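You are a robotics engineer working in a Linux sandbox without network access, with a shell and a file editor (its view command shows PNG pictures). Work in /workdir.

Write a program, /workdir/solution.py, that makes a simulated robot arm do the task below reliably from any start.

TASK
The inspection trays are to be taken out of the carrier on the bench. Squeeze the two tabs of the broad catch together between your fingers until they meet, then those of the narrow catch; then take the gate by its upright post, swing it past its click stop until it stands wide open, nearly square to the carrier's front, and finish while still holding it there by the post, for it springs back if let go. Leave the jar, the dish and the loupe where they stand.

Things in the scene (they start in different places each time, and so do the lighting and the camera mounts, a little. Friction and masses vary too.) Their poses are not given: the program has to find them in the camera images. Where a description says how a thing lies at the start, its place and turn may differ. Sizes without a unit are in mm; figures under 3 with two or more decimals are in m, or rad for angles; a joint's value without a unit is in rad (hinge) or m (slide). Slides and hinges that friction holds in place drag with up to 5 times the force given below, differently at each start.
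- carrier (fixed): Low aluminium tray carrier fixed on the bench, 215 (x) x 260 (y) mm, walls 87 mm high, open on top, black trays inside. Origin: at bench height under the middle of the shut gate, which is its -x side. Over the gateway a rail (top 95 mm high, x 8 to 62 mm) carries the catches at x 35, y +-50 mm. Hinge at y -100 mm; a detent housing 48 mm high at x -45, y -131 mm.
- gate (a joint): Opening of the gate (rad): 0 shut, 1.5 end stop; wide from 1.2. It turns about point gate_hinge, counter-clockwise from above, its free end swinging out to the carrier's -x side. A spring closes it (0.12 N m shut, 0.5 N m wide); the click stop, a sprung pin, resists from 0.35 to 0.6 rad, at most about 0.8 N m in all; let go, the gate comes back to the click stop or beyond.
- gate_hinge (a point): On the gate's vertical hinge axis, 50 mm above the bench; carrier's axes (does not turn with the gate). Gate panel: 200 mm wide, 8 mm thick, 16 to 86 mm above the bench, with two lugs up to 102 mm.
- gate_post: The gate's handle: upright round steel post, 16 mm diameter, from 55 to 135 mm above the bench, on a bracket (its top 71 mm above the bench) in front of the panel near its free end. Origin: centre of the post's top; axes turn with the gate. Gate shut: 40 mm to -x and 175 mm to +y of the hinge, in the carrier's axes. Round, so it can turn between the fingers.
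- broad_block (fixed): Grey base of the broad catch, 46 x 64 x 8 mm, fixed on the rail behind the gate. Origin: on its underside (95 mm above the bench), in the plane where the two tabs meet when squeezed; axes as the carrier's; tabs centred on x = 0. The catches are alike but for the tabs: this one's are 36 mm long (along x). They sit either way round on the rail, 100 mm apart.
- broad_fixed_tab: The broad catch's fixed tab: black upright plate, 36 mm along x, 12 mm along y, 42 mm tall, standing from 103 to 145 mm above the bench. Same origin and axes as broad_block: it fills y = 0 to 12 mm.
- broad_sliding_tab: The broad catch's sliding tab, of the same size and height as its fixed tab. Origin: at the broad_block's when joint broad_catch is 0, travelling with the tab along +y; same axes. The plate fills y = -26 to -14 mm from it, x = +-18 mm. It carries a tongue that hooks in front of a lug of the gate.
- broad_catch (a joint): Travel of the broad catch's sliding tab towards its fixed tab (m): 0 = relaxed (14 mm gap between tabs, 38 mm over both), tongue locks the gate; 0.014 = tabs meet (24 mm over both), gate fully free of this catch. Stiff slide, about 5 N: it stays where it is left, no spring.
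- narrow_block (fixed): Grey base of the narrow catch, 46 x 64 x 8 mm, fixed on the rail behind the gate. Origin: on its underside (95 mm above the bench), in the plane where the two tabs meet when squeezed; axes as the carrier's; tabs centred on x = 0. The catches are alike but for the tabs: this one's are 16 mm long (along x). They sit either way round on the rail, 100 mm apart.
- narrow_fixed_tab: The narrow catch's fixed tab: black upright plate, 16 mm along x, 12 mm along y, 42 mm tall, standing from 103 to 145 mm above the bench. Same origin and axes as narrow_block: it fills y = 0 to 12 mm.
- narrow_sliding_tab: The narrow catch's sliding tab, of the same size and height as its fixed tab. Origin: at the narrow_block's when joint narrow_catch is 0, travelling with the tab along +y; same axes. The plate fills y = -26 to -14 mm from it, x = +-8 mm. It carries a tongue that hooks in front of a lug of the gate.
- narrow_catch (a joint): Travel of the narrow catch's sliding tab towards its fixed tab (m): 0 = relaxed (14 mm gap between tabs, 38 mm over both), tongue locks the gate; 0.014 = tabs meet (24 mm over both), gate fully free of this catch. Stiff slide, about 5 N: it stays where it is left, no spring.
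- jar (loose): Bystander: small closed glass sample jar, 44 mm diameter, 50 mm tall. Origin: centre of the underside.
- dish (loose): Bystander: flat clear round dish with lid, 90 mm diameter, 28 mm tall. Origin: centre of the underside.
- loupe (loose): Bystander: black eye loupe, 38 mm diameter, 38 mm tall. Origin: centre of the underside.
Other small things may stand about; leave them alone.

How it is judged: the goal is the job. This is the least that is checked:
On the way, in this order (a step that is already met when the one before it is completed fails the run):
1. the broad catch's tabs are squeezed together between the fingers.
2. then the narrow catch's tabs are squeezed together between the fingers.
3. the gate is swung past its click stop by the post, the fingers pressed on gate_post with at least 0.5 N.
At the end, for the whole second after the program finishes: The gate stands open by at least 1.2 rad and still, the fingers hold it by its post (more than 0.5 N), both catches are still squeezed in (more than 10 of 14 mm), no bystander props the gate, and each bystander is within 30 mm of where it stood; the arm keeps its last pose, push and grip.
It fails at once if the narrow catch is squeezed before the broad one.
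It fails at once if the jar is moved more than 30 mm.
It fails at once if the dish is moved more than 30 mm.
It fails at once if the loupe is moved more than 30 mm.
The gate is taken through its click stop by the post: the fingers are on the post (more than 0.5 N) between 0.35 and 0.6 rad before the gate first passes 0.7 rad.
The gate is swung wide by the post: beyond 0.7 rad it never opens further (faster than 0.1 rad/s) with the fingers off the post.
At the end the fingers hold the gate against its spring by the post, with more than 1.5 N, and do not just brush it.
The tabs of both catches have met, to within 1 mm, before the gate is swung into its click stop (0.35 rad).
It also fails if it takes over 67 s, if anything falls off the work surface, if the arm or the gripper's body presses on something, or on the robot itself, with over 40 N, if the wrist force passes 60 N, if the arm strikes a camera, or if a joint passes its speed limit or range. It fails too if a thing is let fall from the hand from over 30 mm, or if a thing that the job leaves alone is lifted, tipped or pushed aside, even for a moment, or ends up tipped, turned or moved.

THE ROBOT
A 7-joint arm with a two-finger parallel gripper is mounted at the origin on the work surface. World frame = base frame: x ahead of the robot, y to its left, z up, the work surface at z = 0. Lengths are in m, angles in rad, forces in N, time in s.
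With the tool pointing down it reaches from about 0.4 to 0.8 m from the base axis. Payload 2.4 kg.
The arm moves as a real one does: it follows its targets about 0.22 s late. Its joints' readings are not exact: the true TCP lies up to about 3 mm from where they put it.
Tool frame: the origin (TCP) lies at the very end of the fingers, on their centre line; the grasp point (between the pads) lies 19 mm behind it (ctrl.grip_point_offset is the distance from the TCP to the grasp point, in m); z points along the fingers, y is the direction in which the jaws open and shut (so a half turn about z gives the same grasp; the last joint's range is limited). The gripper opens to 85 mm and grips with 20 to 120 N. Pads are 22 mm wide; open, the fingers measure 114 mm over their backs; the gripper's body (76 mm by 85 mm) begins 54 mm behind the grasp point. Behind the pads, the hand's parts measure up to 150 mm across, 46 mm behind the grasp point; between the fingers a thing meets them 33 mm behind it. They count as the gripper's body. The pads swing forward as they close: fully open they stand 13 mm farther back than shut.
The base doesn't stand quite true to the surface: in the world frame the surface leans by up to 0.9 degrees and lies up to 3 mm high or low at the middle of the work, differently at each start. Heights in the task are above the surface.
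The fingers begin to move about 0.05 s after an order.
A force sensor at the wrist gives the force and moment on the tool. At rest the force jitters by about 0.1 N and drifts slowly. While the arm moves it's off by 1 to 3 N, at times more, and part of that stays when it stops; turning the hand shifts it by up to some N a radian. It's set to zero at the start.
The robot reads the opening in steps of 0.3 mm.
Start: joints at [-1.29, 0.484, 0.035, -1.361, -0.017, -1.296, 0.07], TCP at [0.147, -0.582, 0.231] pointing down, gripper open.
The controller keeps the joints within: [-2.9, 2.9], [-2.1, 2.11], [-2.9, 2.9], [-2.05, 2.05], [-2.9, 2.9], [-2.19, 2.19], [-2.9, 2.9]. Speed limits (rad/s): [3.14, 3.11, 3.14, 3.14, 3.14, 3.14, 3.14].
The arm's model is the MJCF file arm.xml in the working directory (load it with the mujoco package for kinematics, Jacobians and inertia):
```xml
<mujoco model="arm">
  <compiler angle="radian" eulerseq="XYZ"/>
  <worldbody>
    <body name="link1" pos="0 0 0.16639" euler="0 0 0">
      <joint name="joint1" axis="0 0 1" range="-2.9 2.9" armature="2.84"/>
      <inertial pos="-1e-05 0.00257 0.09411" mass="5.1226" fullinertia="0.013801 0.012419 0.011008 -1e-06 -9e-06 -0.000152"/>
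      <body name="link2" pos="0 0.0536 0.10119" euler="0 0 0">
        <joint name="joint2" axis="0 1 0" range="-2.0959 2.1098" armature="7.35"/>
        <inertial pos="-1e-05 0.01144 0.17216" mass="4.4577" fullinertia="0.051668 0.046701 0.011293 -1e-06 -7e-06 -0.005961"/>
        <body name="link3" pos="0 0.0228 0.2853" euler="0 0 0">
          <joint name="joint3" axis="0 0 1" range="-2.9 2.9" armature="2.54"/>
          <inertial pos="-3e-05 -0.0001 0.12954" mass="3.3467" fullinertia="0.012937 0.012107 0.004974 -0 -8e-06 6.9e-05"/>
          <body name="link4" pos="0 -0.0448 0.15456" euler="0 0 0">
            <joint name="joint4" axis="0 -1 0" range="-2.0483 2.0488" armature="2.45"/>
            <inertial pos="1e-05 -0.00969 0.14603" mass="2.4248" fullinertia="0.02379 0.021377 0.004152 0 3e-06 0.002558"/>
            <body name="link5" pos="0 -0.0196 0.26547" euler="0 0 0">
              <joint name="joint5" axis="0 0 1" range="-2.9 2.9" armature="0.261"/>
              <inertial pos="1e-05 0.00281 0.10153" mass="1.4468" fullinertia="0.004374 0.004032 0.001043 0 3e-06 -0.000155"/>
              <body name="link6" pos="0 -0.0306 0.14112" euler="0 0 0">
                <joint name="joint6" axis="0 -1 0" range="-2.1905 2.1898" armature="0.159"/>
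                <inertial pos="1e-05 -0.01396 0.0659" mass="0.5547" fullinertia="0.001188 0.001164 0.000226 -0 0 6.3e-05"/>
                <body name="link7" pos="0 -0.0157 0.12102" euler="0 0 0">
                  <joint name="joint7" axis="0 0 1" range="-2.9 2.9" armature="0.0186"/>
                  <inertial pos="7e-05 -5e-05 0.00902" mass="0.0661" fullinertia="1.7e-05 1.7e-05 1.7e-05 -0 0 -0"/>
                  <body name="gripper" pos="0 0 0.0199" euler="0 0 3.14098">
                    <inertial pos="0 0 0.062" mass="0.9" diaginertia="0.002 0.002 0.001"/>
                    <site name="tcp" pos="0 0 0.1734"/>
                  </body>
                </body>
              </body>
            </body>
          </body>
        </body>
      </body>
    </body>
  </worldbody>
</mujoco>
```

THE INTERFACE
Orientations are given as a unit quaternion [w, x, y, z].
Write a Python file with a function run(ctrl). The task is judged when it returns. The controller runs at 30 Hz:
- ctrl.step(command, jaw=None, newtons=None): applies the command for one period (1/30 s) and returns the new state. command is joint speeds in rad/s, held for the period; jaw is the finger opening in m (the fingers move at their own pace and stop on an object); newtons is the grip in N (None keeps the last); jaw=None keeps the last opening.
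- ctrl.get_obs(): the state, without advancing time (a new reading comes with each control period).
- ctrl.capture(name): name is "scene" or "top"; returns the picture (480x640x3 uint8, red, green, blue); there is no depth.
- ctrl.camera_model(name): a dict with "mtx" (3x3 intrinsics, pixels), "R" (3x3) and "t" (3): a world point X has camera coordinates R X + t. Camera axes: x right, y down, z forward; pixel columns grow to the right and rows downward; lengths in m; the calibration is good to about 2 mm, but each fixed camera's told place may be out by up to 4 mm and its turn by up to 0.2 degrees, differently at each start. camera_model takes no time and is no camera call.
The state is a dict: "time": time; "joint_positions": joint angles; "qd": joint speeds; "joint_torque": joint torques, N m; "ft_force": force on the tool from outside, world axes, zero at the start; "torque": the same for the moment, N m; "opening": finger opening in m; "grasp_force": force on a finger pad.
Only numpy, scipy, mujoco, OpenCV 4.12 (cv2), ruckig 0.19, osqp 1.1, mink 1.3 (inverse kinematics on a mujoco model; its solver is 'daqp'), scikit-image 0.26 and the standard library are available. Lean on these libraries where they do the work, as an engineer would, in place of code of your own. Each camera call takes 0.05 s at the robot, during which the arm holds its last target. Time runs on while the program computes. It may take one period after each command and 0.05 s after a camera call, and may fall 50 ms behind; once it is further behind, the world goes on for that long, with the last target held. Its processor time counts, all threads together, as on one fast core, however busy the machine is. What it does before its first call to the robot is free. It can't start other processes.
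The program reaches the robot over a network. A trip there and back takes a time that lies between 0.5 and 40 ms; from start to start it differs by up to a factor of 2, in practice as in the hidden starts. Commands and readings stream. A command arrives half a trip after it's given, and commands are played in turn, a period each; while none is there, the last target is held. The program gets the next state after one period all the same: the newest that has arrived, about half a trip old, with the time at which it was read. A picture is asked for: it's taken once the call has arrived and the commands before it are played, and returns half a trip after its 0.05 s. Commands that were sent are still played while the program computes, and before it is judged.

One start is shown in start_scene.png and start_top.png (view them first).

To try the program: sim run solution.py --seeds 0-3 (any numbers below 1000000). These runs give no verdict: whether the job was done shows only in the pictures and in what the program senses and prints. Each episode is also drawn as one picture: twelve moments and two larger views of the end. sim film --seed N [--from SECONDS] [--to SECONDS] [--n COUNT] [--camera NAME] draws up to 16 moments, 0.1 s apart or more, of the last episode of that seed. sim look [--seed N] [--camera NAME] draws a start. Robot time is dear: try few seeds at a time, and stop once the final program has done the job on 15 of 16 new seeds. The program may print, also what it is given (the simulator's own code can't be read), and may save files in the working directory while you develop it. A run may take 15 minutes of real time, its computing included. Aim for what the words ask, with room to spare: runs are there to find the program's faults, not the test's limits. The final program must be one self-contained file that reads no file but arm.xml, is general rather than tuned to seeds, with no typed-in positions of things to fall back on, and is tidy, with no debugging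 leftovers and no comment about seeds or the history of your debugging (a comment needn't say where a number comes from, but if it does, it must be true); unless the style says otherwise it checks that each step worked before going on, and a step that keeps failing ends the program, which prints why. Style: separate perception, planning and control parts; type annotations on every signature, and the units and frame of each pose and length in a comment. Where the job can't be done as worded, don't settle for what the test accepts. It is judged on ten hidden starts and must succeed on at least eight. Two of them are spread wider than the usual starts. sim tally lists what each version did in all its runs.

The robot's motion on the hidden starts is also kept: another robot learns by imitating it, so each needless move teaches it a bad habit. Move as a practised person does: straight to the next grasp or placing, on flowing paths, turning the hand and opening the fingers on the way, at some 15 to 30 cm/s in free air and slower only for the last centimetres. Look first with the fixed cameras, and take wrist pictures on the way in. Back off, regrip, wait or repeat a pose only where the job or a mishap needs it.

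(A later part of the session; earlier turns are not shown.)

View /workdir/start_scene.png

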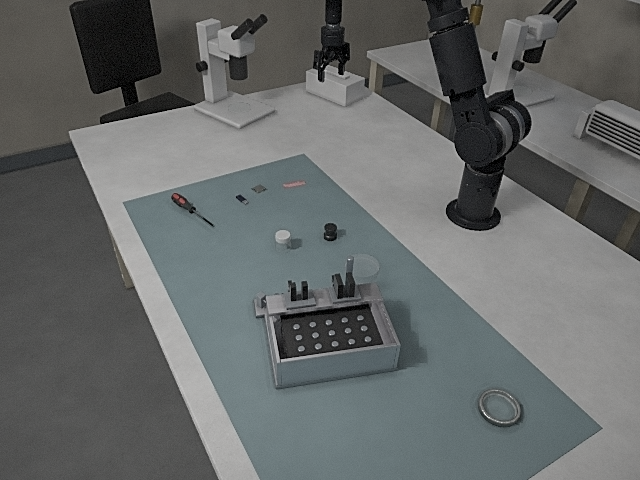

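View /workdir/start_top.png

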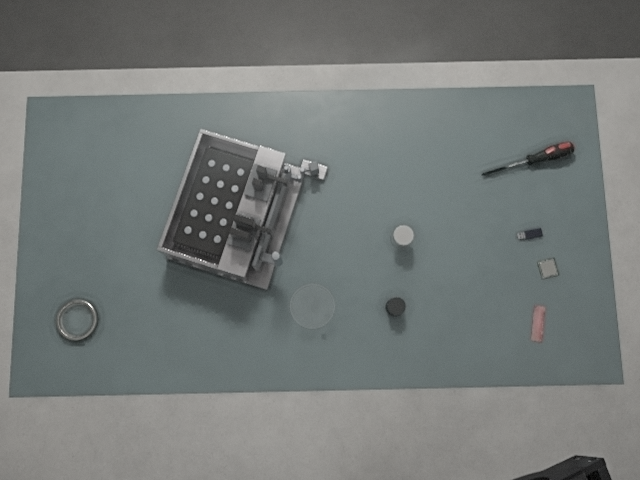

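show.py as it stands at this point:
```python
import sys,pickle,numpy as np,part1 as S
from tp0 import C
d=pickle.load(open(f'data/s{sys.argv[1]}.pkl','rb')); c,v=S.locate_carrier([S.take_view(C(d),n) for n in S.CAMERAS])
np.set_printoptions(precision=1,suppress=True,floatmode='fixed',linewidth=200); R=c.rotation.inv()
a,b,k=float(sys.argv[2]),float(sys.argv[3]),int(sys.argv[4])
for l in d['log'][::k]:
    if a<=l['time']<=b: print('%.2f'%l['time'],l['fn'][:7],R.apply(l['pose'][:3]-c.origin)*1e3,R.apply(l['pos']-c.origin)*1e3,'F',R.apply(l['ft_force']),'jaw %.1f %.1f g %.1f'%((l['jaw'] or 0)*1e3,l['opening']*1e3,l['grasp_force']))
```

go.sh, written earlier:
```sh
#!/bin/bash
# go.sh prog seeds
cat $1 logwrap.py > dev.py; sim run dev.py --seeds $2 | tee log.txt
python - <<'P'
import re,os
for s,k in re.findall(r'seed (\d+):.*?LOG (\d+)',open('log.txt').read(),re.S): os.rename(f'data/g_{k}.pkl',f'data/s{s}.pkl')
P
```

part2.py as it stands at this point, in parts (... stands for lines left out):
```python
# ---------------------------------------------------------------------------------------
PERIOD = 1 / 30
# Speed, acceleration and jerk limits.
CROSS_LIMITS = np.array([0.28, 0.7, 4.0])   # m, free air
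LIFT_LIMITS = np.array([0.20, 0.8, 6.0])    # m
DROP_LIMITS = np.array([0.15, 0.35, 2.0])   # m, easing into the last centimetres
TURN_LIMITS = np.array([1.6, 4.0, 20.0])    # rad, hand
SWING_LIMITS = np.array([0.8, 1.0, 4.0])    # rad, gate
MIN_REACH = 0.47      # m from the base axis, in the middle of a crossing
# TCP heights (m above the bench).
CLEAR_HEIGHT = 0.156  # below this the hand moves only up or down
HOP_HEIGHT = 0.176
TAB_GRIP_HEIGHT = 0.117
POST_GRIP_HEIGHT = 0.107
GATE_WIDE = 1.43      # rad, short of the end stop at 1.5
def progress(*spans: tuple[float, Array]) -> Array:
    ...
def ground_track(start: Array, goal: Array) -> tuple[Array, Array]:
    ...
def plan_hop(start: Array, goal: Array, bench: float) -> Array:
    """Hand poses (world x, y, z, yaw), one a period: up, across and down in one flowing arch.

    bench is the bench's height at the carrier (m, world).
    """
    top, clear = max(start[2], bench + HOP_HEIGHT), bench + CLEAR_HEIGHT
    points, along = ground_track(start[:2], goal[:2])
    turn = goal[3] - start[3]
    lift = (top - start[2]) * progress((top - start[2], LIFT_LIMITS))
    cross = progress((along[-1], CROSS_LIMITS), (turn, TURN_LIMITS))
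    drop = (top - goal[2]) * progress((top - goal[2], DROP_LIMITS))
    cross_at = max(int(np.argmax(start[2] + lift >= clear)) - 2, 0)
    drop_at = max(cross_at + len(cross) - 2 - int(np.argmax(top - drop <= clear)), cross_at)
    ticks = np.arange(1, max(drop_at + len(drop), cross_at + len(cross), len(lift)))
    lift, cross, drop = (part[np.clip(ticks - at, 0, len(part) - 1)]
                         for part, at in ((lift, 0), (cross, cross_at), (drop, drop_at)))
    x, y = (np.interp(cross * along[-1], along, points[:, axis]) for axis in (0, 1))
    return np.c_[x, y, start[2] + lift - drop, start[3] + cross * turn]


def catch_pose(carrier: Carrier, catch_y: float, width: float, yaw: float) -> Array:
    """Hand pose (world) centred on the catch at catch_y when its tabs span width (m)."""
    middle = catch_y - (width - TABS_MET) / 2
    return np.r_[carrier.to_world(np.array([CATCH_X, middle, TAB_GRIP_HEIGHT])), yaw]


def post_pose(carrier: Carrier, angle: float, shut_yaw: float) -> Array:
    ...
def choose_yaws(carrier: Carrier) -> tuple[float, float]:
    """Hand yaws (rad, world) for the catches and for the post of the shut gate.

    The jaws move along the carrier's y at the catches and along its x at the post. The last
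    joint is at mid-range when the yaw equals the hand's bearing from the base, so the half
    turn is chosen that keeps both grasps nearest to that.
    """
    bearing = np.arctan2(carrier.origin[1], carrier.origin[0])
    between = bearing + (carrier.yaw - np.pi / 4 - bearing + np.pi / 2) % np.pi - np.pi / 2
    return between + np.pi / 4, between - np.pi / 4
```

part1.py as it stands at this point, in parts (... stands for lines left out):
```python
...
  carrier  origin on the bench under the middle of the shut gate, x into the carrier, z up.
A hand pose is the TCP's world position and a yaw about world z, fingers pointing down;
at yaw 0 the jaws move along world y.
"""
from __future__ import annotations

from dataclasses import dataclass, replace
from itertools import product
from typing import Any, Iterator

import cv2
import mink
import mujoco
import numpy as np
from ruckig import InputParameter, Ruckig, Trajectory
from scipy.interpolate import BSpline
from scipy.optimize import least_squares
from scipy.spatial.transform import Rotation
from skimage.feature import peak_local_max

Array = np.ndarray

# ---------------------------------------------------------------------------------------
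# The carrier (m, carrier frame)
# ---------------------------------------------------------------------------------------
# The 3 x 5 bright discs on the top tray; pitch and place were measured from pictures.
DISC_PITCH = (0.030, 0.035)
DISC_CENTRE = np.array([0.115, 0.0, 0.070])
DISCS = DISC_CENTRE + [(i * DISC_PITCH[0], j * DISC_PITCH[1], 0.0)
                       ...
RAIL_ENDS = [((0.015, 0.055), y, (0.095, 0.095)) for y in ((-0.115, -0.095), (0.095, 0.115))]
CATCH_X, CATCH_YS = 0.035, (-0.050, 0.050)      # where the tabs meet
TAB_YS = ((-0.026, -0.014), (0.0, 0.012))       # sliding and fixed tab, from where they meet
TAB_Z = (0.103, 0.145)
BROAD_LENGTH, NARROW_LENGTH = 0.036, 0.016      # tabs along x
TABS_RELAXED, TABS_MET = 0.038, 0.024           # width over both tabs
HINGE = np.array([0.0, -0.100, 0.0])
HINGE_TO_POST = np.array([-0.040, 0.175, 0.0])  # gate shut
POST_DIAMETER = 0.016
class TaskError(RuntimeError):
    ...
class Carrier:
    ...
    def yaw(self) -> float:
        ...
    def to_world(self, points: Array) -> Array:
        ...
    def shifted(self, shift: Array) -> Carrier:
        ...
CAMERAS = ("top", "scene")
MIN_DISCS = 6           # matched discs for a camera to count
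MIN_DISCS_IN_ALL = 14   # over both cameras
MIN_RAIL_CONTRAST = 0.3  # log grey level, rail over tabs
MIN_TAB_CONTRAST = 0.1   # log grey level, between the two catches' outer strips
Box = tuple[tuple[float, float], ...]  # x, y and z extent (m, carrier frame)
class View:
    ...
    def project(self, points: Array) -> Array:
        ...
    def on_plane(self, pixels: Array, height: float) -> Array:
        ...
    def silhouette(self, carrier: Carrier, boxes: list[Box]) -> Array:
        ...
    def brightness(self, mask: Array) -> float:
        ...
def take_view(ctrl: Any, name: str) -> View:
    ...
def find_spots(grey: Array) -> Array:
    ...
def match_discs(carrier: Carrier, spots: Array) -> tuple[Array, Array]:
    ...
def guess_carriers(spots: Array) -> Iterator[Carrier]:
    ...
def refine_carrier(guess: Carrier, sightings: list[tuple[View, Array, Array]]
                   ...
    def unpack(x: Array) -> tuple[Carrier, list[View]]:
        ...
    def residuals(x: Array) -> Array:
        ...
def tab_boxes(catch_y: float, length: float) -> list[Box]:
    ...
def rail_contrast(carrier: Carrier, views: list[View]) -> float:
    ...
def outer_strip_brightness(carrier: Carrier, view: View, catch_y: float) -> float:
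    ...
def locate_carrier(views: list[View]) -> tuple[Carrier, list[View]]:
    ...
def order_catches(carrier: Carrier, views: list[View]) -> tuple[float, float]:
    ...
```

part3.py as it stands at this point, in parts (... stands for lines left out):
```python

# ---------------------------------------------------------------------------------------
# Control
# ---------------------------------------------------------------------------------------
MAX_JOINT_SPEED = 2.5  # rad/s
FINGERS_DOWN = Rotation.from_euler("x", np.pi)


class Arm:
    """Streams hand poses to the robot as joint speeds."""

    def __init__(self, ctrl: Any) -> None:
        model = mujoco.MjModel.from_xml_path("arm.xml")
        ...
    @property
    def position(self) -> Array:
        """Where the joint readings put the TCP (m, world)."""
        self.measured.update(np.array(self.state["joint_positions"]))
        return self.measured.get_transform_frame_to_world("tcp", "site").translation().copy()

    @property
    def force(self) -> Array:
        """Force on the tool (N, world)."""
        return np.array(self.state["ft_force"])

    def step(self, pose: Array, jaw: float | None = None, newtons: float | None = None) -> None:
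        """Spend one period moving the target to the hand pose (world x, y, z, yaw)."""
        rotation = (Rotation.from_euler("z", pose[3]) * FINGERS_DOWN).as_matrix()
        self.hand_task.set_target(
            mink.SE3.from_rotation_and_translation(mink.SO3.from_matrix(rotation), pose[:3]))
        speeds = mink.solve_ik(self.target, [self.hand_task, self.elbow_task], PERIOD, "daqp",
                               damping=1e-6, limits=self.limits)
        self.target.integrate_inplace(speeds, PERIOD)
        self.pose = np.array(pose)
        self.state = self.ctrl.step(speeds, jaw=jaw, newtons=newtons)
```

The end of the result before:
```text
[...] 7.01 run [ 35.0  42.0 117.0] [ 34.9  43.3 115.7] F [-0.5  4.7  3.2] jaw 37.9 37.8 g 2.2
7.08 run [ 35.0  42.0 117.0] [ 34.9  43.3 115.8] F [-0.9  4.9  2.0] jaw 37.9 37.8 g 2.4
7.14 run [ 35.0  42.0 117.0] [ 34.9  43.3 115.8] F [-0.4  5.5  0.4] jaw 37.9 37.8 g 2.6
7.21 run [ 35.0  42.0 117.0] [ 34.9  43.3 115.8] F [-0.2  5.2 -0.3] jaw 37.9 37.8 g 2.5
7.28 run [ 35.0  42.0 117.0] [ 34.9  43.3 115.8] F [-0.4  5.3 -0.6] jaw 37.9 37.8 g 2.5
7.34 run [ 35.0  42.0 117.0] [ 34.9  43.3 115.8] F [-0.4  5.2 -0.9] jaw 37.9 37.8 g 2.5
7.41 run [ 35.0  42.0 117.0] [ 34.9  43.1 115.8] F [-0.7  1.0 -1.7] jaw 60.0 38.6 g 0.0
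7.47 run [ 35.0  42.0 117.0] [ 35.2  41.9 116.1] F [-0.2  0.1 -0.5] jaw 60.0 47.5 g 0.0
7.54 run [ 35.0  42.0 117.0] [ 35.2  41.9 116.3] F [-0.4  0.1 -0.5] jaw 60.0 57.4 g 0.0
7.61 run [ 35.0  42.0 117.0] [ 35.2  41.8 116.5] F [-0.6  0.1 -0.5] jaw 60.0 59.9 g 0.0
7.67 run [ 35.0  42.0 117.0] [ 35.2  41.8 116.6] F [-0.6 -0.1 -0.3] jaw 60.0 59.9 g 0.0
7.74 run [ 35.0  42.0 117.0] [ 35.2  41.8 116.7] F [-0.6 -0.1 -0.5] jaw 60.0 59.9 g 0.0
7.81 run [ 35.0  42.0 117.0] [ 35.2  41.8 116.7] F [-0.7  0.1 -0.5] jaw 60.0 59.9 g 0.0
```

```bash
cd /workdir; python - <<'E'
s=open('part2.py').read()
s=s.replace("len(cross) - 2 - int(","len(cross) - int(")
s=s.replace("np.array([0.8, 1.0, 4.0])    # rad, gate","np.array([0.95, 1.3, 5.0])   # rad, gate")
s=s.replace('''def catch_pose(''','''def plan_closing(opening: float, touch: float, end: float) -> Array:
    """Finger openings (m), one a period: briskly to the width touch, then slowly to end."""
    return np.r_[np.arange(opening, touch, -JAW_FAST * PERIOD),
                 np.arange(touch, end, -JAW_SLOW * PERIOD), end]


def catch_pose(''')
s=s.replace("MIN_REACH =","JAW_FAST, JAW_SLOW = 0.08, 0.028            # m/s\nMIN_REACH =")
s=s.replace("middle = catch_y - (width - TABS_MET) / 2","middle = catch_y - (np.clip(width, TABS_MET, TABS_RELAXED) - TABS_MET) / 2")
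s+='''
def gate_angle(carrier: Carrier, post: Array) -> float:
    """The gate's opening (rad) when its post is at the given point (m, world)."""
    arm = carrier.rotation.inv().apply(post - carrier.origin) - HINGE
    return float(np.arctan2(np.cross(HINGE_TO_POST, arm)[2], HINGE_TO_POST @ arm))

'''
s=s.replace("    return between + np.pi / 4, between - np.pi / 4\n\n","    return between + np.pi / 4, between - np.pi / 4\n\n")
open('part2.py','w').write(s)
E
cat > part4.py <<'E'

class Compliance:
    """An offset to the planned position that gives way to contact forces."""

    def __init__(self, arm: Arm, deadband: float) -> None:
        self.arm = arm
        self.deadband = deadband    # N, covers the sensor's error
        self.rest_force = arm.force
        self.offset = np.zeros(3)   # m, world

    def apply(self, pose: Array, axes: Array) -> Array:
        """The hand pose (world) plus the offset, which yields along the unit axes (rows, world)."""
        force = self.arm.force - self.rest_force
        if np.linalg.norm(force) > MAX_CONTACT_FORCE:
            self.arm.halt()
            raise TaskError(f"the hand met {np.linalg.norm(force):.0f} N")
        along = axes @ force
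        excess = along - np.clip(along, -self.deadband, self.deadband)
        self.offset += ADMITTANCE * PERIOD * (excess @ axes)
        return pose + np.r_[self.offset, 0.0]


def jaw_axis(yaw: float) -> Array:
    """Direction (world) in which the jaws move at a hand yaw (rad)."""
    return np.array([-np.sin(yaw), np.cos(yaw), 0.0])


def reach(arm: Arm, goal: Array, bench: float, opening: float) -> None:
    """Hop to a hand pose (world), setting the fingers (m) on the way; bench: its height (m)."""
    for pose in plan_hop(arm.pose, goal, bench):
        descending = pose[2] < arm.pose[2]
        arm.step(pose, jaw=opening)
        if descending and np.linalg.norm(arm.force) > MAX_FREE_FORCE:
            arm.halt()
            raise TaskError("the hand touched something on the way down")
    if np.linalg.norm(arm.commanded_position - goal[:3]) > 0.002:
        raise TaskError("the grasp is out of the arm's reach")


def grip(arm: Arm, poses: Array, openings: Array, width: float, newtons: float) -> Array:
    """Close through the openings (m) along the hand poses (world), centring by feel.

    Ends with the fingers pressed on something of the given width (m). Returns how far it
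    lies from the last pose along the jaws (m, world).
    """
    axis = jaw_axis(poses[-1, 3])
    axes = np.array([axis, UP])
    compliance = Compliance(arm, deadband=1.5)
    for pose, opening in zip(poses, openings):
        arm.step(compliance.apply(pose, axes), jaw=opening, newtons=newtons)
    firm = 0
    for _ in range(round(GRIP_TIMEOUT / PERIOD)):
        arm.step(compliance.apply(poses[-1], axes), jaw=0.0)
        firm = firm + 1 if arm.holds(width) else 0
        if firm * PERIOD >= GRIP_DWELL:
            return axis * (axis @ (arm.position - poses[-1, :3]))
    raise TaskError(f"the fingers stopped at {arm.state['opening'] * 1e3:.1f} mm, "
                    f"not {width * 1e3:.0f} mm")


def squeeze_catch(arm: Arm, carrier: Carrier, catch_y: float, yaw: float, effort: Effort) -> Carrier:
    """Squeeze the catch at catch_y (m, carrier); returns the carrier corrected by touch."""
    opening = TABS_RELAXED + 2 * effort.clearance
    reach(arm, catch_pose(carrier, catch_y, opening, yaw), carrier.origin[2], opening)
    openings = plan_closing(opening, TABS_RELAXED + 2 * TOUCH_MARGIN, TABS_MET)
    # The hand follows the middle of the tabs, so that one finger rests on the fixed tab.
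    # It is slower to answer than the fingers, and so is told sooner.
    ahead = np.r_[openings[ARM_LEAD:], np.full(ARM_LEAD, TABS_MET)]
    poses = np.array([catch_pose(carrier, catch_y, width, yaw) for width in ahead])
    return carrier.shifted(grip(arm, poses, openings, TABS_MET, effort.newtons))


def take_post(arm: Arm, carrier: Carrier, yaw: float, effort: Effort) -> Carrier:
    """Grip the shut gate's post at a hand yaw (rad); returns the carrier corrected by touch."""
    opening = POST_DIAMETER + 2 * effort.clearance
    pose = post_pose(carrier, 0.0, yaw)
    reach(arm, pose, carrier.origin[2], opening)
    openings = plan_closing(opening, POST_DIAMETER + 2 * TOUCH_MARGIN, POST_DIAMETER)
    poses = np.tile(pose, (len(openings), 1))
    return carrier.shifted(grip(arm, poses, openings, POST_DIAMETER, effort.newtons))


def swing_gate(arm: Arm, carrier: Carrier, shut_yaw: float) -> float:
    """Swing the gripped gate wide and come to rest holding it; returns its opening (rad)."""
    angles = GATE_WIDE * progress((GATE_WIDE, SWING_LIMITS))
    hinge = carrier.to_world(HINGE + [0, 0, POST_GRIP_HEIGHT])
    compliance = Compliance(arm, deadband=3.0)
    compliance.offset = arm.pose[:3] - post_pose(carrier, 0.0, shut_yaw)[:3]
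    for angle in np.r_[angles[1:], np.full(round(SETTLE_TIME / PERIOD), GATE_WIDE)]:
        pose = post_pose(carrier, angle, shut_yaw)
        outward = arm.position - hinge
        arm.step(compliance.apply(pose, np.array([outward / np.linalg.norm(outward), UP])))
        if arm.state["opening"] < POST_DIAMETER / 2:
            arm.halt()
            raise TaskError("the post slipped out of the fingers")
    opened = gate_angle(carrier, arm.position)
    if not arm.holds(POST_DIAMETER):
        raise TaskError("the fingers no longer hold the post firmly")
    if opened < GATE_WIDE - 0.1:
        raise TaskError(f"the gate opened only {opened:.2f} rad")
    return opened


# ---------------------------------------------------------------------------------------
# The job
# ---------------------------------------------------------------------------------------
def survey(ctrl: Any) -> tuple[Carrier, tuple[float, float]]:
    """The carrier's pose, and the y (m, carrier frame) of the broad and the narrow catch."""
    carrier, views = locate_carrier([take_view(ctrl, name) for name in CAMERAS])
    return carrier, order_catches(carrier, views)


def attempt(name: str, step: Callable[[Effort], Result]) -> Result:
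    """Run a step, again with more effort if it fails, and give up when the efforts run out."""
    for effort in EFFORTS:
        try:
            return step(effort)
        except TaskError as error:
            print(f"{name}: {error}")
    raise TaskError(f"{name} failed {len(EFFORTS)} times")


def run(ctrl: Any) -> None:
    """Free both catches, the broad one first, then swing the gate wide and hold it."""
    arm = Arm(ctrl)
    try:
        carrier, catch_ys = attempt("finding the carrier", lambda _: survey(ctrl))
        catch_yaw, post_yaw = choose_yaws(carrier)
        for name, catch_y in zip(("broad", "narrow"), catch_ys):
            carrier = attempt(f"squeezing the {name} catch",
                              partial(squeeze_catch, arm, carrier, catch_y, catch_yaw))
            print(f"{name} catch squeezed to {arm.state['opening'] * 1e3:.1f} mm")
        carrier = attempt("taking the post", partial(take_post, arm, carrier, post_yaw))
        opened = swing_gate(arm, carrier, post_yaw)
        print(f"holding the gate open at {opened:.2f} rad with {arm.state['grasp_force']:.0f} N")
    except TaskError as error:
        print(f"stopped: {error}")
E
python - <<'E'
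s=open('part1.py').read()
s=s.replace("from itertools import product\nfrom typing import Any, Iterator","from functools import partial\nfrom itertools import product\nfrom typing import Any, Callable, Iterator, TypeVar").replace("from scipy.interpolate import BSpline\n","").replace("Array = np.ndarray\n",'Array = np.ndarray\nResult = TypeVar("Result")\n')
open('part1.py','w').write(s)
s=open('part3.py').read()
s=s.replace('''MAX_JOINT_SPEED = 2.5  # rad/s
FINGERS_DOWN = Rotation.from_euler("x", np.pi)
''','''UP = np.array([0.0, 0.0, 1.0])
FINGERS_DOWN = Rotation.from_euler("x", np.pi)
MAX_JOINT_SPEED = 2.5     # rad/s
ARM_LEAD = 5              # periods by which the arm answers later than the fingers
ADMITTANCE = 0.0008       # m/s per N
MAX_FREE_FORCE = 18.0     # N, more than this on the way down is a collision
MAX_CONTACT_FORCE = 42.0  # N
TOUCH_MARGIN = 0.004      # m a side, within which the fingers close slowly
WIDTH_TOLERANCE = (-0.003, 0.0006)  # m, finger opening less the width gripped
FIRM_GRIP = 20.0          # N on a pad
GRIP_DWELL, GRIP_TIMEOUT, SETTLE_TIME = 0.2, 1.5, 0.6  # s


@dataclass(frozen=True)
class Effort:
    """How generously a grasp is made."""
    clearance: float  # m, between each finger and the thing on the way down
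    newtons: float    # grip


EFFORTS = (Effort(0.014, 45.0), Effort(0.020, 70.0), Effort(0.023, 95.0))
''')
s=s.replace('''    @property
    def force(''','''    @property
    def commanded_position(self) -> Array:
        """Where the joint targets put the TCP (m, world)."""
        return self.target.get_transform_frame_to_world("tcp", "site").translation().copy()

    @property
    def force(''')
s=s.replace('''    def step(self''','''    def holds(self, width: float) -> bool:
        """Whether the fingers press firmly on something of this width (m)."""
        low, high = WIDTH_TOLERANCE
        return low < self.state["opening"] - width < high and self.state["grasp_force"] > FIRM_GRIP

    def halt(self) -> None:
        """Bring the target back to where the hand is, so that it stops pushing."""
        pose = np.r_[self.position, self.pose[3]]
        for _ in range(ARM_LEAD):
            self.step(pose)

    def step(self''')
open('part3.py','w').write(s)
E
cat part[1-4].py > solution.py; ./go.sh solution.py 0; python show.py 0 3.8 30 2
```

```text
seed 0: ran (17.16 s)
  peaks (forces smoothed over 0.04 s; joint_speed as a share of its limit): {'wrist_N': 11.16, 'joint_speed': 0.49}
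  printed:
    broad catch squeezed to 22.4 mm
    narrow catch squeezed to 22.6 mm
    holding the gate open at 1.42 rad with 48 N
    LOG 1799221593485872378
seed 0 drawn, picture: /workdir/pics/film_16_0.png
1 run
3.81 reach [ 35.2  43.2 161.6] [ 21.1  42.8 194.2] F [-0.7 -0.3 -0.5] jaw 66.0 66.0 g 0.0
3.88 reach [ 35.1  43.2 151.7] [ 27.5  42.7 185.0] F [ 0.3 -0.2  0.4] jaw 66.0 66.0 g 0.0
3.94 reach [ 35.1  43.1 142.5] [ 31.5  42.3 175.5] F [-0.3  0.9 -1.1] jaw 66.0 66.0 g 0.0
4.01 reach [ 35.1  43.1 134.5] [ 33.1  42.5 165.5] F [-0.1  0.6 -0.3] jaw 66.0 66.0 g 0.0
4.08 reach [ 35.0  43.0 128.0] [ 33.8  42.7 155.6] F [-1.4 -0.4  0.5] jaw 66.0 66.0 g 0.0
4.14 reach [ 35.0  43.0 123.0] [ 34.0  42.8 146.5] F [-2.0  0.0 -0.7] jaw 66.0 66.0 g 0.0
4.21 reach [ 35.0  43.0 119.6] [ 34.2  42.8 138.5] F [-0.9 -0.6 -0.1] jaw 66.0 66.0 g 0.0
4.28 reach [ 35.0  43.0 117.8] [ 34.3  42.8 131.8] F [-1.1  0.1  0.1] jaw 66.0 66.0 g 0.0
4.34 reach [ 35.0  43.0 117.1] [ 34.4  42.8 126.5] F [-1.6  0.8 -1.1] jaw 66.0 66.0 g 0.0
4.41 reach [ 35.0  43.0 117.0] [ 34.5  42.9 122.7] F [-0.7  1.1 -0.5] jaw 66.0 66.0 g 0.0
4.47 grip [ 35.0  43.0 117.0] [ 34.7  42.8 120.3] F [-0.6  0.1 -0.5] jaw 63.3 66.0 g 0.0
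4.54 grip [ 35.0  43.0 117.0] [ 34.8  42.8 119.0] F [-0.8  0.3 -0.2] jaw 58.0 63.0 g 0.0
4.61 grip [ 35.0  43.0 117.0] [ 35.0  42.8 118.3] F [-1.0  0.5 -0.1] jaw 52.7 57.7 g 0.0
4.67 grip [ 35.0  43.0 117.0] [ 35.0  42.7 117.9] F [-1.2  0.6 -0.3] jaw 47.3 52.3 g 0.0
4.74 grip [ 35.0  43.0 117.0] [ 35.1  42.8 117.7] F [-1.2  0.5 -0.1] jaw 45.1 47.0 g 0.0
4.81 grip [ 35.0  43.0 117.0] [ 35.1  42.8 117.5] F [-1.3  0.6 -0.2] jaw 43.2 44.7 g 0.0
4.88 grip [ 35.0  43.7 117.0] [ 35.1  42.8 117.4] F [-1.3  0.5 -0.3] jaw 41.3 42.9 g 0.0
4.94 grip [ 35.0  44.6 117.0] [ 35.1  42.6 117.4] F [-2.1 -3.5  3.2] jaw 39.5 40.9 g 2.2
5.01 grip [ 35.0  45.3 117.1] [ 35.1  41.7 117.5] F [-3.0 -8.0  6.3] jaw 37.6 39.1 g 3.8
5.08 grip [ 35.0  45.8 117.5] [ 35.1  40.8 117.7] F [-2.6 -9.9  7.7] jaw 35.7 37.3 g 4.9
5.14 grip [ 35.0  46.3 117.9] [ 35.1  41.0 117.9] F [-1.8  0.4 13.1] jaw 33.9 35.6 g 9.4
5.21 grip [ 35.0  47.3 118.6] [ 35.1  42.0 118.1] F [-1.6  0.1 13.1] jaw 32.0 33.8 g 9.4
5.28 grip [ 35.0  48.2 119.2] [ 35.1  42.9 118.3] F [-1.0  0.7 11.6] jaw 30.1 31.8 g 9.8
5.34 grip [ 35.0  48.9 119.7] [ 35.1  43.8 118.5] F [0.2 0.3 8.6] jaw 28.3 30.0 g 9.6
5.41 grip [ 35.0  48.9 120.1] [ 35.1  44.8 118.7] F [ 0.9 -0.5  5.0] jaw 26.4 28.2 g 9.3
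5.47 grip [ 35.0  48.9 120.3] [ 35.1  45.7 118.9] F [ 1.1 -1.3  2.7] jaw 24.5 26.2 g 9.1
5.54 grip [ 35.0  48.9 120.3] [ 35.0  46.6 119.0] F [ 1.4 -3.7 -1.1] jaw 0.0 24.6 g 8.1
5.61 grip [ 35.0  48.8 120.3] [ 35.1  47.2 119.3] F [ 0.4 -5.2 -1.7] jaw 0.0 22.6 g 45.8
5.67 grip [ 35.0  48.5 120.2] [ 35.0  47.3 119.3] F [ 0.8 -7.2 -4.4] jaw 0.0 22.4 g 45.9
5.74 grip [ 35.0  48.1 120.1] [ 35.0  47.3 119.3] F [ 1.3 -6.7 -4.6] jaw 0.0 22.4 g 46.0
5.81 reach [ 35.0  47.9 120.1] [ 35.0  47.2 119.4] F [ 1.3 -6.8 -4.7] jaw 66.0 22.4 g 45.9
5.88 reach [ 35.0  48.0 120.9] [ 34.6  48.0 119.3] F [-2.3  0.0  0.2] jaw 66.0 27.2 g 0.0
5.94 reach [ 35.0  48.0 124.2] [ 34.0  49.2 119.2] F [-1.7 -0.0  0.2] jaw 66.0 37.1 g 0.0
6.01 reach [ 35.1  48.0 130.7] [ 34.0  49.3 119.3] F [-1.1  0.0 -0.1] jaw 66.0 47.0 g 0.0
6.08 reach [ 35.1  48.0 140.0] [ 33.6  49.7 120.4] F [-0.8  0.5 -0.8] jaw 66.0 56.9 g 0.0
6.14 reach [ 35.1  48.1 150.5] [ 33.7  49.6 124.1] F [-1.1  0.7 -0.4] jaw 66.0 65.5 g 0.0
6.21 reach [ 35.2  47.5 160.6] [ 34.2  49.2 130.4] F [-1.9  0.8 -0.4] jaw 66.0 66.0 g 0.0
6.28 reach [ 35.2  45.3 168.6] [ 34.6  48.7 138.9] F [-1.3  1.3 -0.3] jaw 66.0 66.0 g 0.0
6.34 reach [ 35.2  40.3 173.5] [ 35.2  48.1 148.4] F [-1.6  0.9  0.2] jaw 66.0 66.0 g 0.0
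6.41 reach [ 35.2  32.4 175.4] [ 35.9  46.9 157.6] F [-1.3  1.0 -0.0] jaw 66.0 66.0 g 0.0
6.47 reach [ 35.2  21.6 175.8] [ 36.3  44.1 165.2] F [-1.1  1.4  0.5] jaw 66.0 66.0 g 0.0
6.54 reach [ 35.2   8.5 175.8] [ 36.4  39.1 171.0] F [-2.1  1.5  0.4] jaw 66.0 66.0 g 0.0
6.61 reach [ 35.2  -5.7 175.9] [ 36.5  31.8 174.7] F [-1.4  1.4  0.0] jaw 66.0 66.0 g 0.0
6.67 reach [ 35.2 -19.8 175.9] [ 36.6  22.3 176.6] F [-1.3  0.7  0.4] jaw 66.0 66.0 g 0.0
6.74 reach [ 35.2 -32.9 176.0] [ 36.6  10.8 177.4] F [-1.4  1.0  0.6] jaw 66.0 66.0 g 0.0
6.81 reach [ 35.2 -43.8 175.7] [ 36.8  -1.8 177.7] F [-1.8 -0.1 -0.3] jaw 66.0 66.0 g 0.0
6.88 reach [ 35.2 -51.7 174.6] [ 36.9 -14.7 177.8] F [-1.1 -0.4  1.2] jaw 66.0 66.0 g 0.0
6.94 reach [ 35.2 -56.6 172.1] [ 36.8 -27.1 177.6] F [-1.1  0.2  0.6] jaw 66.0 66.0 g 0.0
7.01 reach [ 35.2 -58.9 168.2] [ 36.6 -37.8 176.9] F [-1.5 -0.0  0.4] jaw 66.0 66.0 g 0.0
7.08 reach [ 35.2 -59.6 162.7] [ 36.5 -46.2 175.4] F [-1.0 -0.1  0.8] jaw 66.0 66.0 g 0.0
7.14 reach [ 35.2 -59.6 155.9] [ 36.2 -52.1 172.8] F [-0.6  0.3  1.3] jaw 66.0 66.0 g 0.0
7.21 reach [ 35.1 -59.6 148.5] [ 35.5 -55.0 168.8] F [-1.0  0.5  0.2] jaw 66.0 66.0 g 0.0
7.28 reach [ 35.1 -59.7 140.9] [ 35.5 -57.0 163.8] F [-1.5  0.2 -0.4] jaw 66.0 66.0 g 0.0
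7.34 reach [ 35.1 -59.7 133.7] [ 36.0 -58.7 158.3] F [-1.2 -0.9  0.5] jaw 66.0 66.0 g 0.0
7.41 reach [ 35.0 -59.7 127.5] [ 36.0 -59.3 151.5] F [-0.5  0.8  0.3] jaw 66.0 66.0 g 0.0
7.47 reach [ 35.0 -59.8 122.8] [ 35.8 -59.2 144.1] F [-0.6  0.7 -0.0] jaw 66.0 66.0 g 0.0
7.54 reach [ 35.0 -59.8 119.5] [ 35.5 -59.2 136.9] F [-0.4  0.4 -0.7] jaw 66.0 66.0 g 0.0
7.61 reach [ 35.0 -59.8 117.8] [ 35.4 -59.2 130.7] F [-1.1  0.5 -0.8] jaw 66.0 66.0 g 0.0
7.67 reach [ 35.0 -59.8 117.1] [ 35.3 -59.3 125.8] F [-1.2  1.1 -0.6] jaw 66.0 66.0 g 0.0
7.74 reach [ 35.0 -59.8 117.0] [ 35.2 -59.4 122.2] F [-0.7  0.6 -0.4] jaw 66.0 66.0 g 0.0
7.81 grip [ 35.0 -59.8 117.0] [ 35.1 -59.5 120.0] F [-0.7  0.1 -0.5] jaw 63.3 66.0 g 0.0
7.88 grip [ 35.0 -59.8 117.0] [ 35.1 -59.7 118.8] F [-0.7  0.2  0.0] jaw 58.0 63.0 g 0.0
7.94 grip [ 35.0 -59.8 117.0] [ 35.2 -59.8 118.2] F [-0.9  0.3 -0.2] jaw 52.7 57.7 g 0.0
8.01 grip [ 35.0 -59.8 117.0] [ 35.2 -59.9 117.9] F [-1.2  0.3 -0.1] jaw 47.3 52.3 g 0.0
8.07 grip [ 35.0 -59.8 117.0] [ 35.2 -59.9 117.7] F [-0.7  0.2 -0.2] jaw 45.1 47.0 g 0.0
8.14 grip [ 35.0 -59.8 117.0] [ 35.1 -59.9 117.5] F [-1.0  0.3  0.1] jaw 43.2 44.7 g 0.0
8.21 grip [ 35.0 -59.1 117.0] [ 35.1 -59.9 117.4] F [-1.0  0.4  0.2] jaw 41.3 42.9 g 0.0
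8.28 grip [ 35.0 -58.2 117.0] [ 35.1 -59.9 117.3] F [-1.0  0.2  0.1] jaw 39.5 40.9 g 0.0
8.34 grip [ 35.0 -57.3 117.0] [ 35.0 -59.7 116.9] F [-1.4  0.4  0.7] jaw 37.6 39.1 g 0.0
8.41 grip [ 35.0 -56.3 117.0] [ 34.6 -59.1 116.2] F [-1.2  0.5  0.2] jaw 35.7 37.3 g 0.0
8.47 grip [ 35.0 -55.4 117.0] [ 34.2 -58.4 115.6] F [-1.3  0.5  0.3] jaw 33.9 35.3 g 0.2
8.54 grip [ 35.0 -54.4 117.2] [ 34.2 -58.1 115.9] F [1.1 4.7 1.9] jaw 32.0 33.8 g 13.4
8.61 grip [ 35.0 -53.4 117.2] [ 34.2 -57.1 116.0] F [-1.0  3.5  1.6] jaw 30.1 32.0 g 13.0
8.68 grip [ 35.0 -52.6 117.2] [ 34.2 -56.2 116.2] F [-0.9  2.5  0.4] jaw 28.3 30.0 g 12.6
8.74 grip [ 35.0 -52.6 117.2] [ 34.2 -55.3 116.4] F [-0.8  1.4 -0.5] jaw 26.4 28.2 g 12.2
8.81 grip [ 35.0 -52.6 117.2] [ 34.2 -54.3 116.5] F [-1.0  1.4 -1.9] jaw 24.5 26.2 g 12.1
8.88 grip [ 35.0 -52.6 117.2] [ 34.2 -53.5 116.6] F [-1.6  0.7 -3.4] jaw 0.0 24.6 g 11.7
8.94 grip [ 35.0 -52.5 117.2] [ 34.2 -52.8 116.9] F [-4.2  1.3 -0.1] jaw 0.0 22.6 g 46.8
9.01 grip [ 35.0 -52.5 117.1] [ 34.3 -52.8 116.9] F [-3.8  0.7 -3.8] jaw 0.0 22.6 g 45.7
9.07 grip [ 35.0 -52.5 117.0] [ 34.2 -52.8 116.9] F [-4.3  0.4 -5.2] jaw 0.0 22.6 g 45.3
9.14 reach [ 35.0 -52.5 116.9] [ 34.2 -52.8 116.8] F [-4.0  0.6 -5.0] jaw 44.0 22.6 g 45.2
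9.21 reach [ 35.0 -52.5 117.9] [ 34.5 -52.9 117.0] F [-2.7  1.1  0.3] jaw 44.0 27.4 g 0.0
9.28 reach [ 35.0 -52.5 121.4] [ 35.1 -52.6 117.4] F [-1.1  0.4  0.9] jaw 44.0 37.1 g 0.0
9.34 reach [ 35.0 -52.4 128.3] [ 35.4 -52.5 117.7] F [-0.7 -0.1 -0.0] jaw 44.0 43.9 g 0.0
9.41 reach [ 35.1 -52.4 138.1] [ 34.9 -51.8 118.8] F [-1.5  0.8 -0.2] jaw 44.0 43.9 g 0.0
9.47 reach [ 35.1 -52.3 149.3] [ 34.8 -51.4 122.2] F [-1.6 -0.1 -0.5] jaw 44.0 43.9 g 0.0
9.54 reach [ 35.1 -52.2 160.0] [ 34.9 -51.6 128.5] F [-1.2  0.2 -1.7] jaw 44.0 43.9 g 0.0
9.61 reach [ 34.8 -51.6 168.6] [ 35.1 -52.0 137.3] F [-1.2 -1.2  1.0] jaw 44.0 43.9 g 0.0
9.68 reach [ 34.0 -50.2 173.8] [ 35.4 -52.3 147.3] F [-1.6 -0.8  0.9] jaw 44.0 43.9 g 0.0
9.74 reach [ 32.4 -47.4 175.8] [ 35.5 -52.5 156.9] F [-1.0  0.2  0.1] jaw 44.0 43.9 g 0.0
9.81 reach [ 29.9 -43.3 176.1] [ 35.2 -51.9 164.7] F [-1.2  0.0  0.5] jaw 44.0 43.9 g 0.0
9.88 reach [ 26.6 -37.8 176.1] [ 34.4 -50.6 170.2] F [-1.1  0.7  0.4] jaw 44.0 43.9 g 0.0
9.94 reach [ 22.5 -31.0 176.0] [ 33.2 -48.6 174.0] F [-0.1  0.3 -0.5] jaw 44.0 43.9 g 0.0
10.01 reach [ 17.8 -23.2 176.0] [ 30.4 -44.3 175.7] F [-0.2  1.5 -1.4] jaw 44.0 43.9 g 0.0
10.07 reach [ 12.9 -15.0 176.0] [ 27.3 -39.1 176.4] F [ 0.4  0.6 -0.5] jaw 44.0 43.9 g 0.0
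10.14 reach [  7.8  -6.6 176.0] [ 23.6 -32.8 176.8] F [ 0.1  0.2 -1.5] jaw 44.0 43.9 g 0.0
10.21 reach [  2.8   1.8 176.0] [ 19.3 -25.7 177.2] F [-0.5  1.9 -0.3] jaw 44.0 43.9 g 0.0
10.28 reach [ -2.2  10.1 176.0] [ 14.7 -18.0 177.4] F [-2.1  1.5 -0.1] jaw 44.0 43.9 g 0.0
10.34 reach [ -7.3  18.5 176.0] [  9.9 -10.0 177.6] F [-1.7  0.7 -1.1] jaw 44.0 43.9 g 0.0
10.41 reach [-12.3  26.9 175.9] [  5.0  -1.9 177.8] F [-0.6  2.1  0.5] jaw 44.0 43.9 g 0.0
10.47 reach [-17.3  35.3 175.9] [  0.1   6.4 177.8] F [-0.2 -0.1  0.5] jaw 44.0 43.9 g 0.0
10.54 reach [-22.3  43.5 175.9] [ -4.9  14.7 177.8] F [-0.9 -1.1  0.7] jaw 44.0 43.9 g 0.0
10.61 reach [-27.0  51.3 175.9] [ -9.9  23.0 177.9] F [-1.7 -0.3 -0.2] jaw 44.0 43.9 g 0.0
10.68 reach [-31.1  58.1 175.9] [-14.9  31.3 177.9] F [-1.2  0.0  1.6] jaw 44.0 43.9 g 0.0
10.74 reach [-34.4  63.6 175.8] [-19.8  39.4 177.9] F [-1.3 -0.4  0.5] jaw 44.0 43.9 g 0.0
10.81 reach [-36.8  67.7 175.1] [-24.4  47.0 177.9] F [-2.3  1.2  0.1] jaw 44.0 43.9 g 0.0
10.88 reach [-38.5  70.4 173.3] [-28.4  53.8 177.9] F [-1.5  1.1 -0.3] jaw 44.0 43.9 g 0.0
10.94 reach [-39.4  71.9 170.1] [-31.8  59.5 177.7] F [-1.0  0.1 -0.5] jaw 44.0 43.9 g 0.0
11.01 reach [-39.7  72.4 165.4] [-34.4  63.8 176.9] F [-0.8  0.7  0.1] jaw 44.0 43.9 g 0.0
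11.07 reach [-39.8  72.4 159.1] [-36.3  66.9 175.1] F [-0.4  1.1 -0.8] jaw 44.0 43.9 g 0.0
11.14 reach [-39.8  72.4 151.7] [-37.5  68.9 172.1] F [-0.7  1.7  0.6] jaw 44.0 43.9 g 0.0
11.21 reach [-39.9  72.4 143.5] [-38.1  69.9 168.1] F [ 0.3  1.5 -0.3] jaw 44.0 43.9 g 0.0
11.28 reach [-39.9  72.3 135.2] [-38.4  70.5 162.4] F [-0.6  1.5  0.7] jaw 44.0 43.9 g 0.0
11.34 reach [-39.9  72.3 127.3] [-38.7  71.2 154.9] F [-0.1  1.3 -0.1] jaw 44.0 43.9 g 0.0
11.41 reach [-39.9  72.2 120.4] [-39.0  71.7 146.6] F [-1.2 -0.2 -1.3] jaw 44.0 43.9 g 0.0
11.47 reach [-40.0  72.2 114.9] [-39.2  72.1 138.1] F [-0.2  0.5 -2.1] jaw 44.0 43.9 g 0.0
11.54 reach [-40.0  72.2 111.0] [-39.6  72.3 130.3] F [-0.9  0.2 -1.2] jaw 44.0 43.9 g 0.0
11.61 reach [-40.0  72.2 108.5] [-39.8  72.4 123.4] F [-0.8  1.2 -0.1] jaw 44.0 43.9 g 0.0
11.68 reach [-40.0  72.2 107.3] [-39.9  72.4 117.9] F [-1.1  0.5  0.1] jaw 44.0 43.9 g 0.0
11.74 reach [-40.0  72.2 107.0] [-40.0  72.4 113.7] F [-1.4 -0.1 -0.2] jaw 44.0 43.9 g 0.0
11.81 grip [-40.0  72.2 107.0] [-40.0  72.3 110.8] F [-0.5  0.7 -0.3] jaw 44.0 43.9 g 0.0
11.88 grip [-40.0  72.2 107.0] [-40.0  72.2 109.2] F [-0.6  0.6 -0.6] jaw 38.7 43.4 g 0.0
11.94 grip [-40.0  72.2 107.0] [-39.9  72.1 108.4] F [ 0.1  0.1 -0.3] jaw 33.3 38.4 g 0.0
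12.01 grip [-40.0  72.2 107.0] [-39.8  72.0 107.9] F [-0.5  0.3 -0.6] jaw 28.0 33.0 g 0.0
12.07 grip [-40.0  72.2 107.0] [-39.8  72.0 107.7] F [-0.1  0.4 -0.4] jaw 24.0 27.7 g 0.0
12.14 grip [-40.0  72.2 107.0] [-39.8  72.0 107.5] F [-0.3  0.4 -0.3] jaw 22.1 23.6 g 0.0
12.21 grip [-40.0  72.2 107.0] [-39.8  72.0 107.4] F [-0.3  0.5 -0.2] jaw 20.3 21.8 g 0.0
12.28 grip [-40.0  72.2 107.0] [-39.9  72.1 107.3] F [-0.1  0.7 -0.3] jaw 18.4 19.8 g 0.0
12.34 grip [-40.0  72.2 107.0] [-40.0  72.1 107.2] F [-2.8  2.2  2.0] jaw 16.5 18.0 g 1.0
12.41 grip [-40.1  72.2 107.1] [-40.5  72.1 107.1] F [-4.0  3.1  2.5] jaw 0.0 16.5 g 1.6
12.47 grip [-40.1  72.2 107.2] [-40.7  72.2 107.2] F [-2.9  2.8  8.3] jaw 0.0 14.7 g 48.8
12.54 grip [-40.2  72.2 107.6] [-40.8  72.2 107.2] F [-2.9  2.8  8.5] jaw 0.0 14.7 g 48.9
12.61 grip [-40.2  72.2 107.9] [-40.8  72.1 107.2] F [-3.0  2.8  8.7] jaw 0.0 14.7 g 48.9
12.68 swing_g [-40.3  72.2 108.1] [-40.8  72.1 107.2] F [-2.9  2.6  8.4] jaw 0.0 14.7 g 48.9
12.74 swing_g [-40.4  72.2 108.1] [-40.8  72.1 107.2] F [-2.6  1.8  8.1] jaw 0.0 14.7 g 48.9
12.81 swing_g [-40.9  72.0 108.1] [-40.8  72.1 107.2] F [-2.2  1.3  7.8] jaw 0.0 14.7 g 48.8
12.88 swing_g [-42.1  71.8 108.1] [-40.8  72.2 107.2] F [-2.4  1.1  7.6] jaw 0.0 14.7 g 48.8
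12.94 swing_g [-44.2  71.3 108.1] [-40.8  72.1 107.3] F [-2.7  0.3  5.2] jaw 0.0 14.7 g 48.5
13.01 swing_g [-47.2  70.5 108.1] [-41.1  72.1 107.3] F [-2.0  1.7  3.1] jaw 0.0 14.7 g 48.2
13.07 swing_g [-51.2  69.3 107.9] [-42.0  71.8 107.3] F [0.5 0.4 1.1] jaw 0.0 14.7 g 48.0
13.14 swing_g [-56.2  67.8 107.6] [-44.1  71.4 107.3] F [-0.5 -0.1 -0.7] jaw 0.0 14.7 g 47.8
13.21 swing_g [-62.1  65.7 107.3] [-47.2  70.6 107.3] F [-0.1  0.2 -0.6] jaw 0.0 14.7 g 47.8
13.28 swing_g [-68.9  63.0 107.0] [-51.0  69.5 107.3] F [0.2 1.9 0.2] jaw 0.0 14.7 g 47.9
13.34 swing_g [-76.5  59.7 106.7] [-55.7  68.1 107.2] F [-0.2  2.0  3.3] jaw 0.0 14.7 g 48.1
13.41 swing_g [-84.9  55.5 106.6] [-61.4  66.2 107.2] F [0.1 3.2 5.3] jaw 0.0 14.7 g 48.4
13.47 swing_g [-93.8  50.4 106.6] [-67.8  63.8 107.1] F [-0.7  5.3  8.1] jaw 0.0 14.7 g 48.6
13.54 swing_g [-102.9   44.5  106.6] [-75.1  60.8 107.1] F [-0.4  5.6  8.0] jaw 0.0 14.7 g 48.8
13.61 swing_g [-111.9   37.8  106.6] [-83.2  56.9 107.1] F [-2.1  6.5  7.9] jaw 0.0 14.7 g 48.9
13.68 swing_g [-120.5   30.4  106.6] [-91.7  52.3 107.1] F [-0.6  2.7  6.7] jaw 0.0 14.7 g 48.6
13.74 swing_g [-128.7   22.6  106.6] [-100.5   46.9  107.0] F [-2.2  6.2  6.8] jaw 0.0 14.7 g 48.5
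13.81 swing_g [-136.4   14.2  106.6] [-109.1   41.0  107.0] F [-1.7  7.4  7.6] jaw 0.0 14.7 g 48.6
13.88 swing_g [-143.5    5.4  106.6] [-117.5   34.3  107.0] F [-1.4  7.7  6.8] jaw 0.0 14.7 g 48.6
13.94 swing_g [-150.1   -3.9  106.6] [-125.8   26.8  107.0] F [-3.2  8.1  7.7] jaw 0.0 14.7 g 48.7
14.01 swing_g [-156.1  -13.5  106.6] [-133.7   18.8  107.0] F [-4.9  6.7  8.9] jaw 0.0 14.7 g 48.7
14.07 swing_g [-161.4  -23.5  106.6] [-141.2   10.1  107.0] F [-4.2  5.5  8.8] jaw 0.0 14.7 g 48.6
14.14 swing_g [-166.1  -33.9  106.6] [-148.3    0.9  107.0] F [-5.0  5.3  6.4] jaw 0.0 14.7 g 48.5
14.21 swing_g [-170.1  -44.4  106.6] [-154.7   -8.8  107.0] F [-5.8  3.5  6.1] jaw 0.0 14.7 g 48.4
14.28 swing_g [-173.4  -55.0  106.5] [-160.5  -18.7  107.0] F [-6.2  4.8  5.9] jaw 0.0 14.7 g 48.5
14.34 swing_g [-176.0  -65.3  106.5] [-165.4  -28.6  107.0] F [-6.1  5.2  6.5] jaw 0.0 14.7 g 48.5
14.41 swing_g [-177.8  -74.9  106.5] [-169.8  -39.0  107.0] F [-6.8  3.5  5.9] jaw 0.0 14.7 g 48.5
14.47 swing_g [-179.0  -83.6  106.5] [-173.5  -49.5  107.0] F [-6.6  4.7  6.4] jaw 0.0 14.7 g 48.5
14.54 swing_g [-179.7  -91.4  106.5] [-176.3  -59.7  107.0] F [-7.0  4.2  5.8] jaw 0.0 14.7 g 48.5
14.61 swing_g [-180.1  -98.2  106.5] [-178.5  -69.5  107.0] F [-6.9  3.5  6.9] jaw 0.0 14.7 g 48.5
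14.68 swing_g [-180.2 -103.9  106.5] [-180.0  -78.4  107.0] F [-6.0  3.7  6.1] jaw 0.0 14.7 g 48.5
14.74 swing_g [-180.1 -108.6  106.5] [-181.0  -86.5  107.1] F [-6.3  3.4  6.5] jaw 0.0 14.7 g 48.5
14.81 swing_g [-180.0 -112.2  106.5] [-181.5  -93.7  107.1] F [-4.6  3.3  7.9] jaw 0.0 14.7 g 48.5
14.88 swing_g [-179.8 -114.9  106.5] [-181.7  -99.8  107.1] F [-6.1  2.6  5.8] jaw 0.0 14.7 g 48.5
14.94 swing_g [-179.7 -116.5  106.5] [-181.8 -104.9  107.1] F [-5.6  3.4  6.8] jaw 0.0 14.7 g 48.5
15.01 swing_g [-179.6 -117.3  106.5] [-181.7 -108.9  107.1] F [-5.6  3.1  6.5] jaw 0.0 14.7 g 48.5
15.07 swing_g [-179.6 -117.6  106.5] [-181.6 -112.0  107.1] F [-4.8  3.1  7.4] jaw 0.0 14.7 g 48.6
15.14 swing_g [-179.6 -117.7  106.5] [-181.5 -114.1  107.1] F [-5.0  3.7  6.6] jaw 0.0 14.7 g 48.5
15.21 swing_g [-179.6 -117.7  106.5] [-181.4 -115.4  107.1] F [-5.1  2.7  6.9] jaw 0.0 14.7 g 48.5
15.28 swing_g [-179.6 -117.7  106.5] [-181.3 -116.2  107.1] F [-4.9  2.5  6.1] jaw 0.0 14.7 g 48.5
15.34 swing_g [-179.6 -117.7  106.5] [-181.3 -116.6  107.1] F [-5.0  2.7  5.6] jaw 0.0 14.7 g 48.4
15.41 swing_g [-179.6 -117.7  106.5] [-181.3 -116.8  107.1] F [-5.2  2.6  5.6] jaw 0.0 14.7 g 48.4
15.47 swing_g [-179.6 -117.7  106.5] [-181.3 -116.9  107.1] F [-5.1  2.7  5.3] jaw 0.0 14.7 g 48.4
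15.54 swing_g [-179.6 -117.7  106.5] [-181.3 -116.9  107.1] F [-5.2  2.7  5.3] jaw 0.0 14.7 g 48.4
15.61 swing_g [-179.6 -117.7  106.4] [-181.3 -117.0  107.1] F [-5.2  2.6  5.3] jaw 0.0 14.7 g 48.4
15.68 swing_g [-179.6 -117.7  106.4] [-181.3 -117.0  107.1] F [-5.1  2.4  5.4] jaw 0.0 14.7 g 48.4
15.74 swing_g [-179.6 -117.7  106.4] [-181.3 -117.0  107.1] F [-5.0  2.4  5.4] jaw 0.0 14.7 g 48.4
```

View /workdir/pics/film_16_0.png

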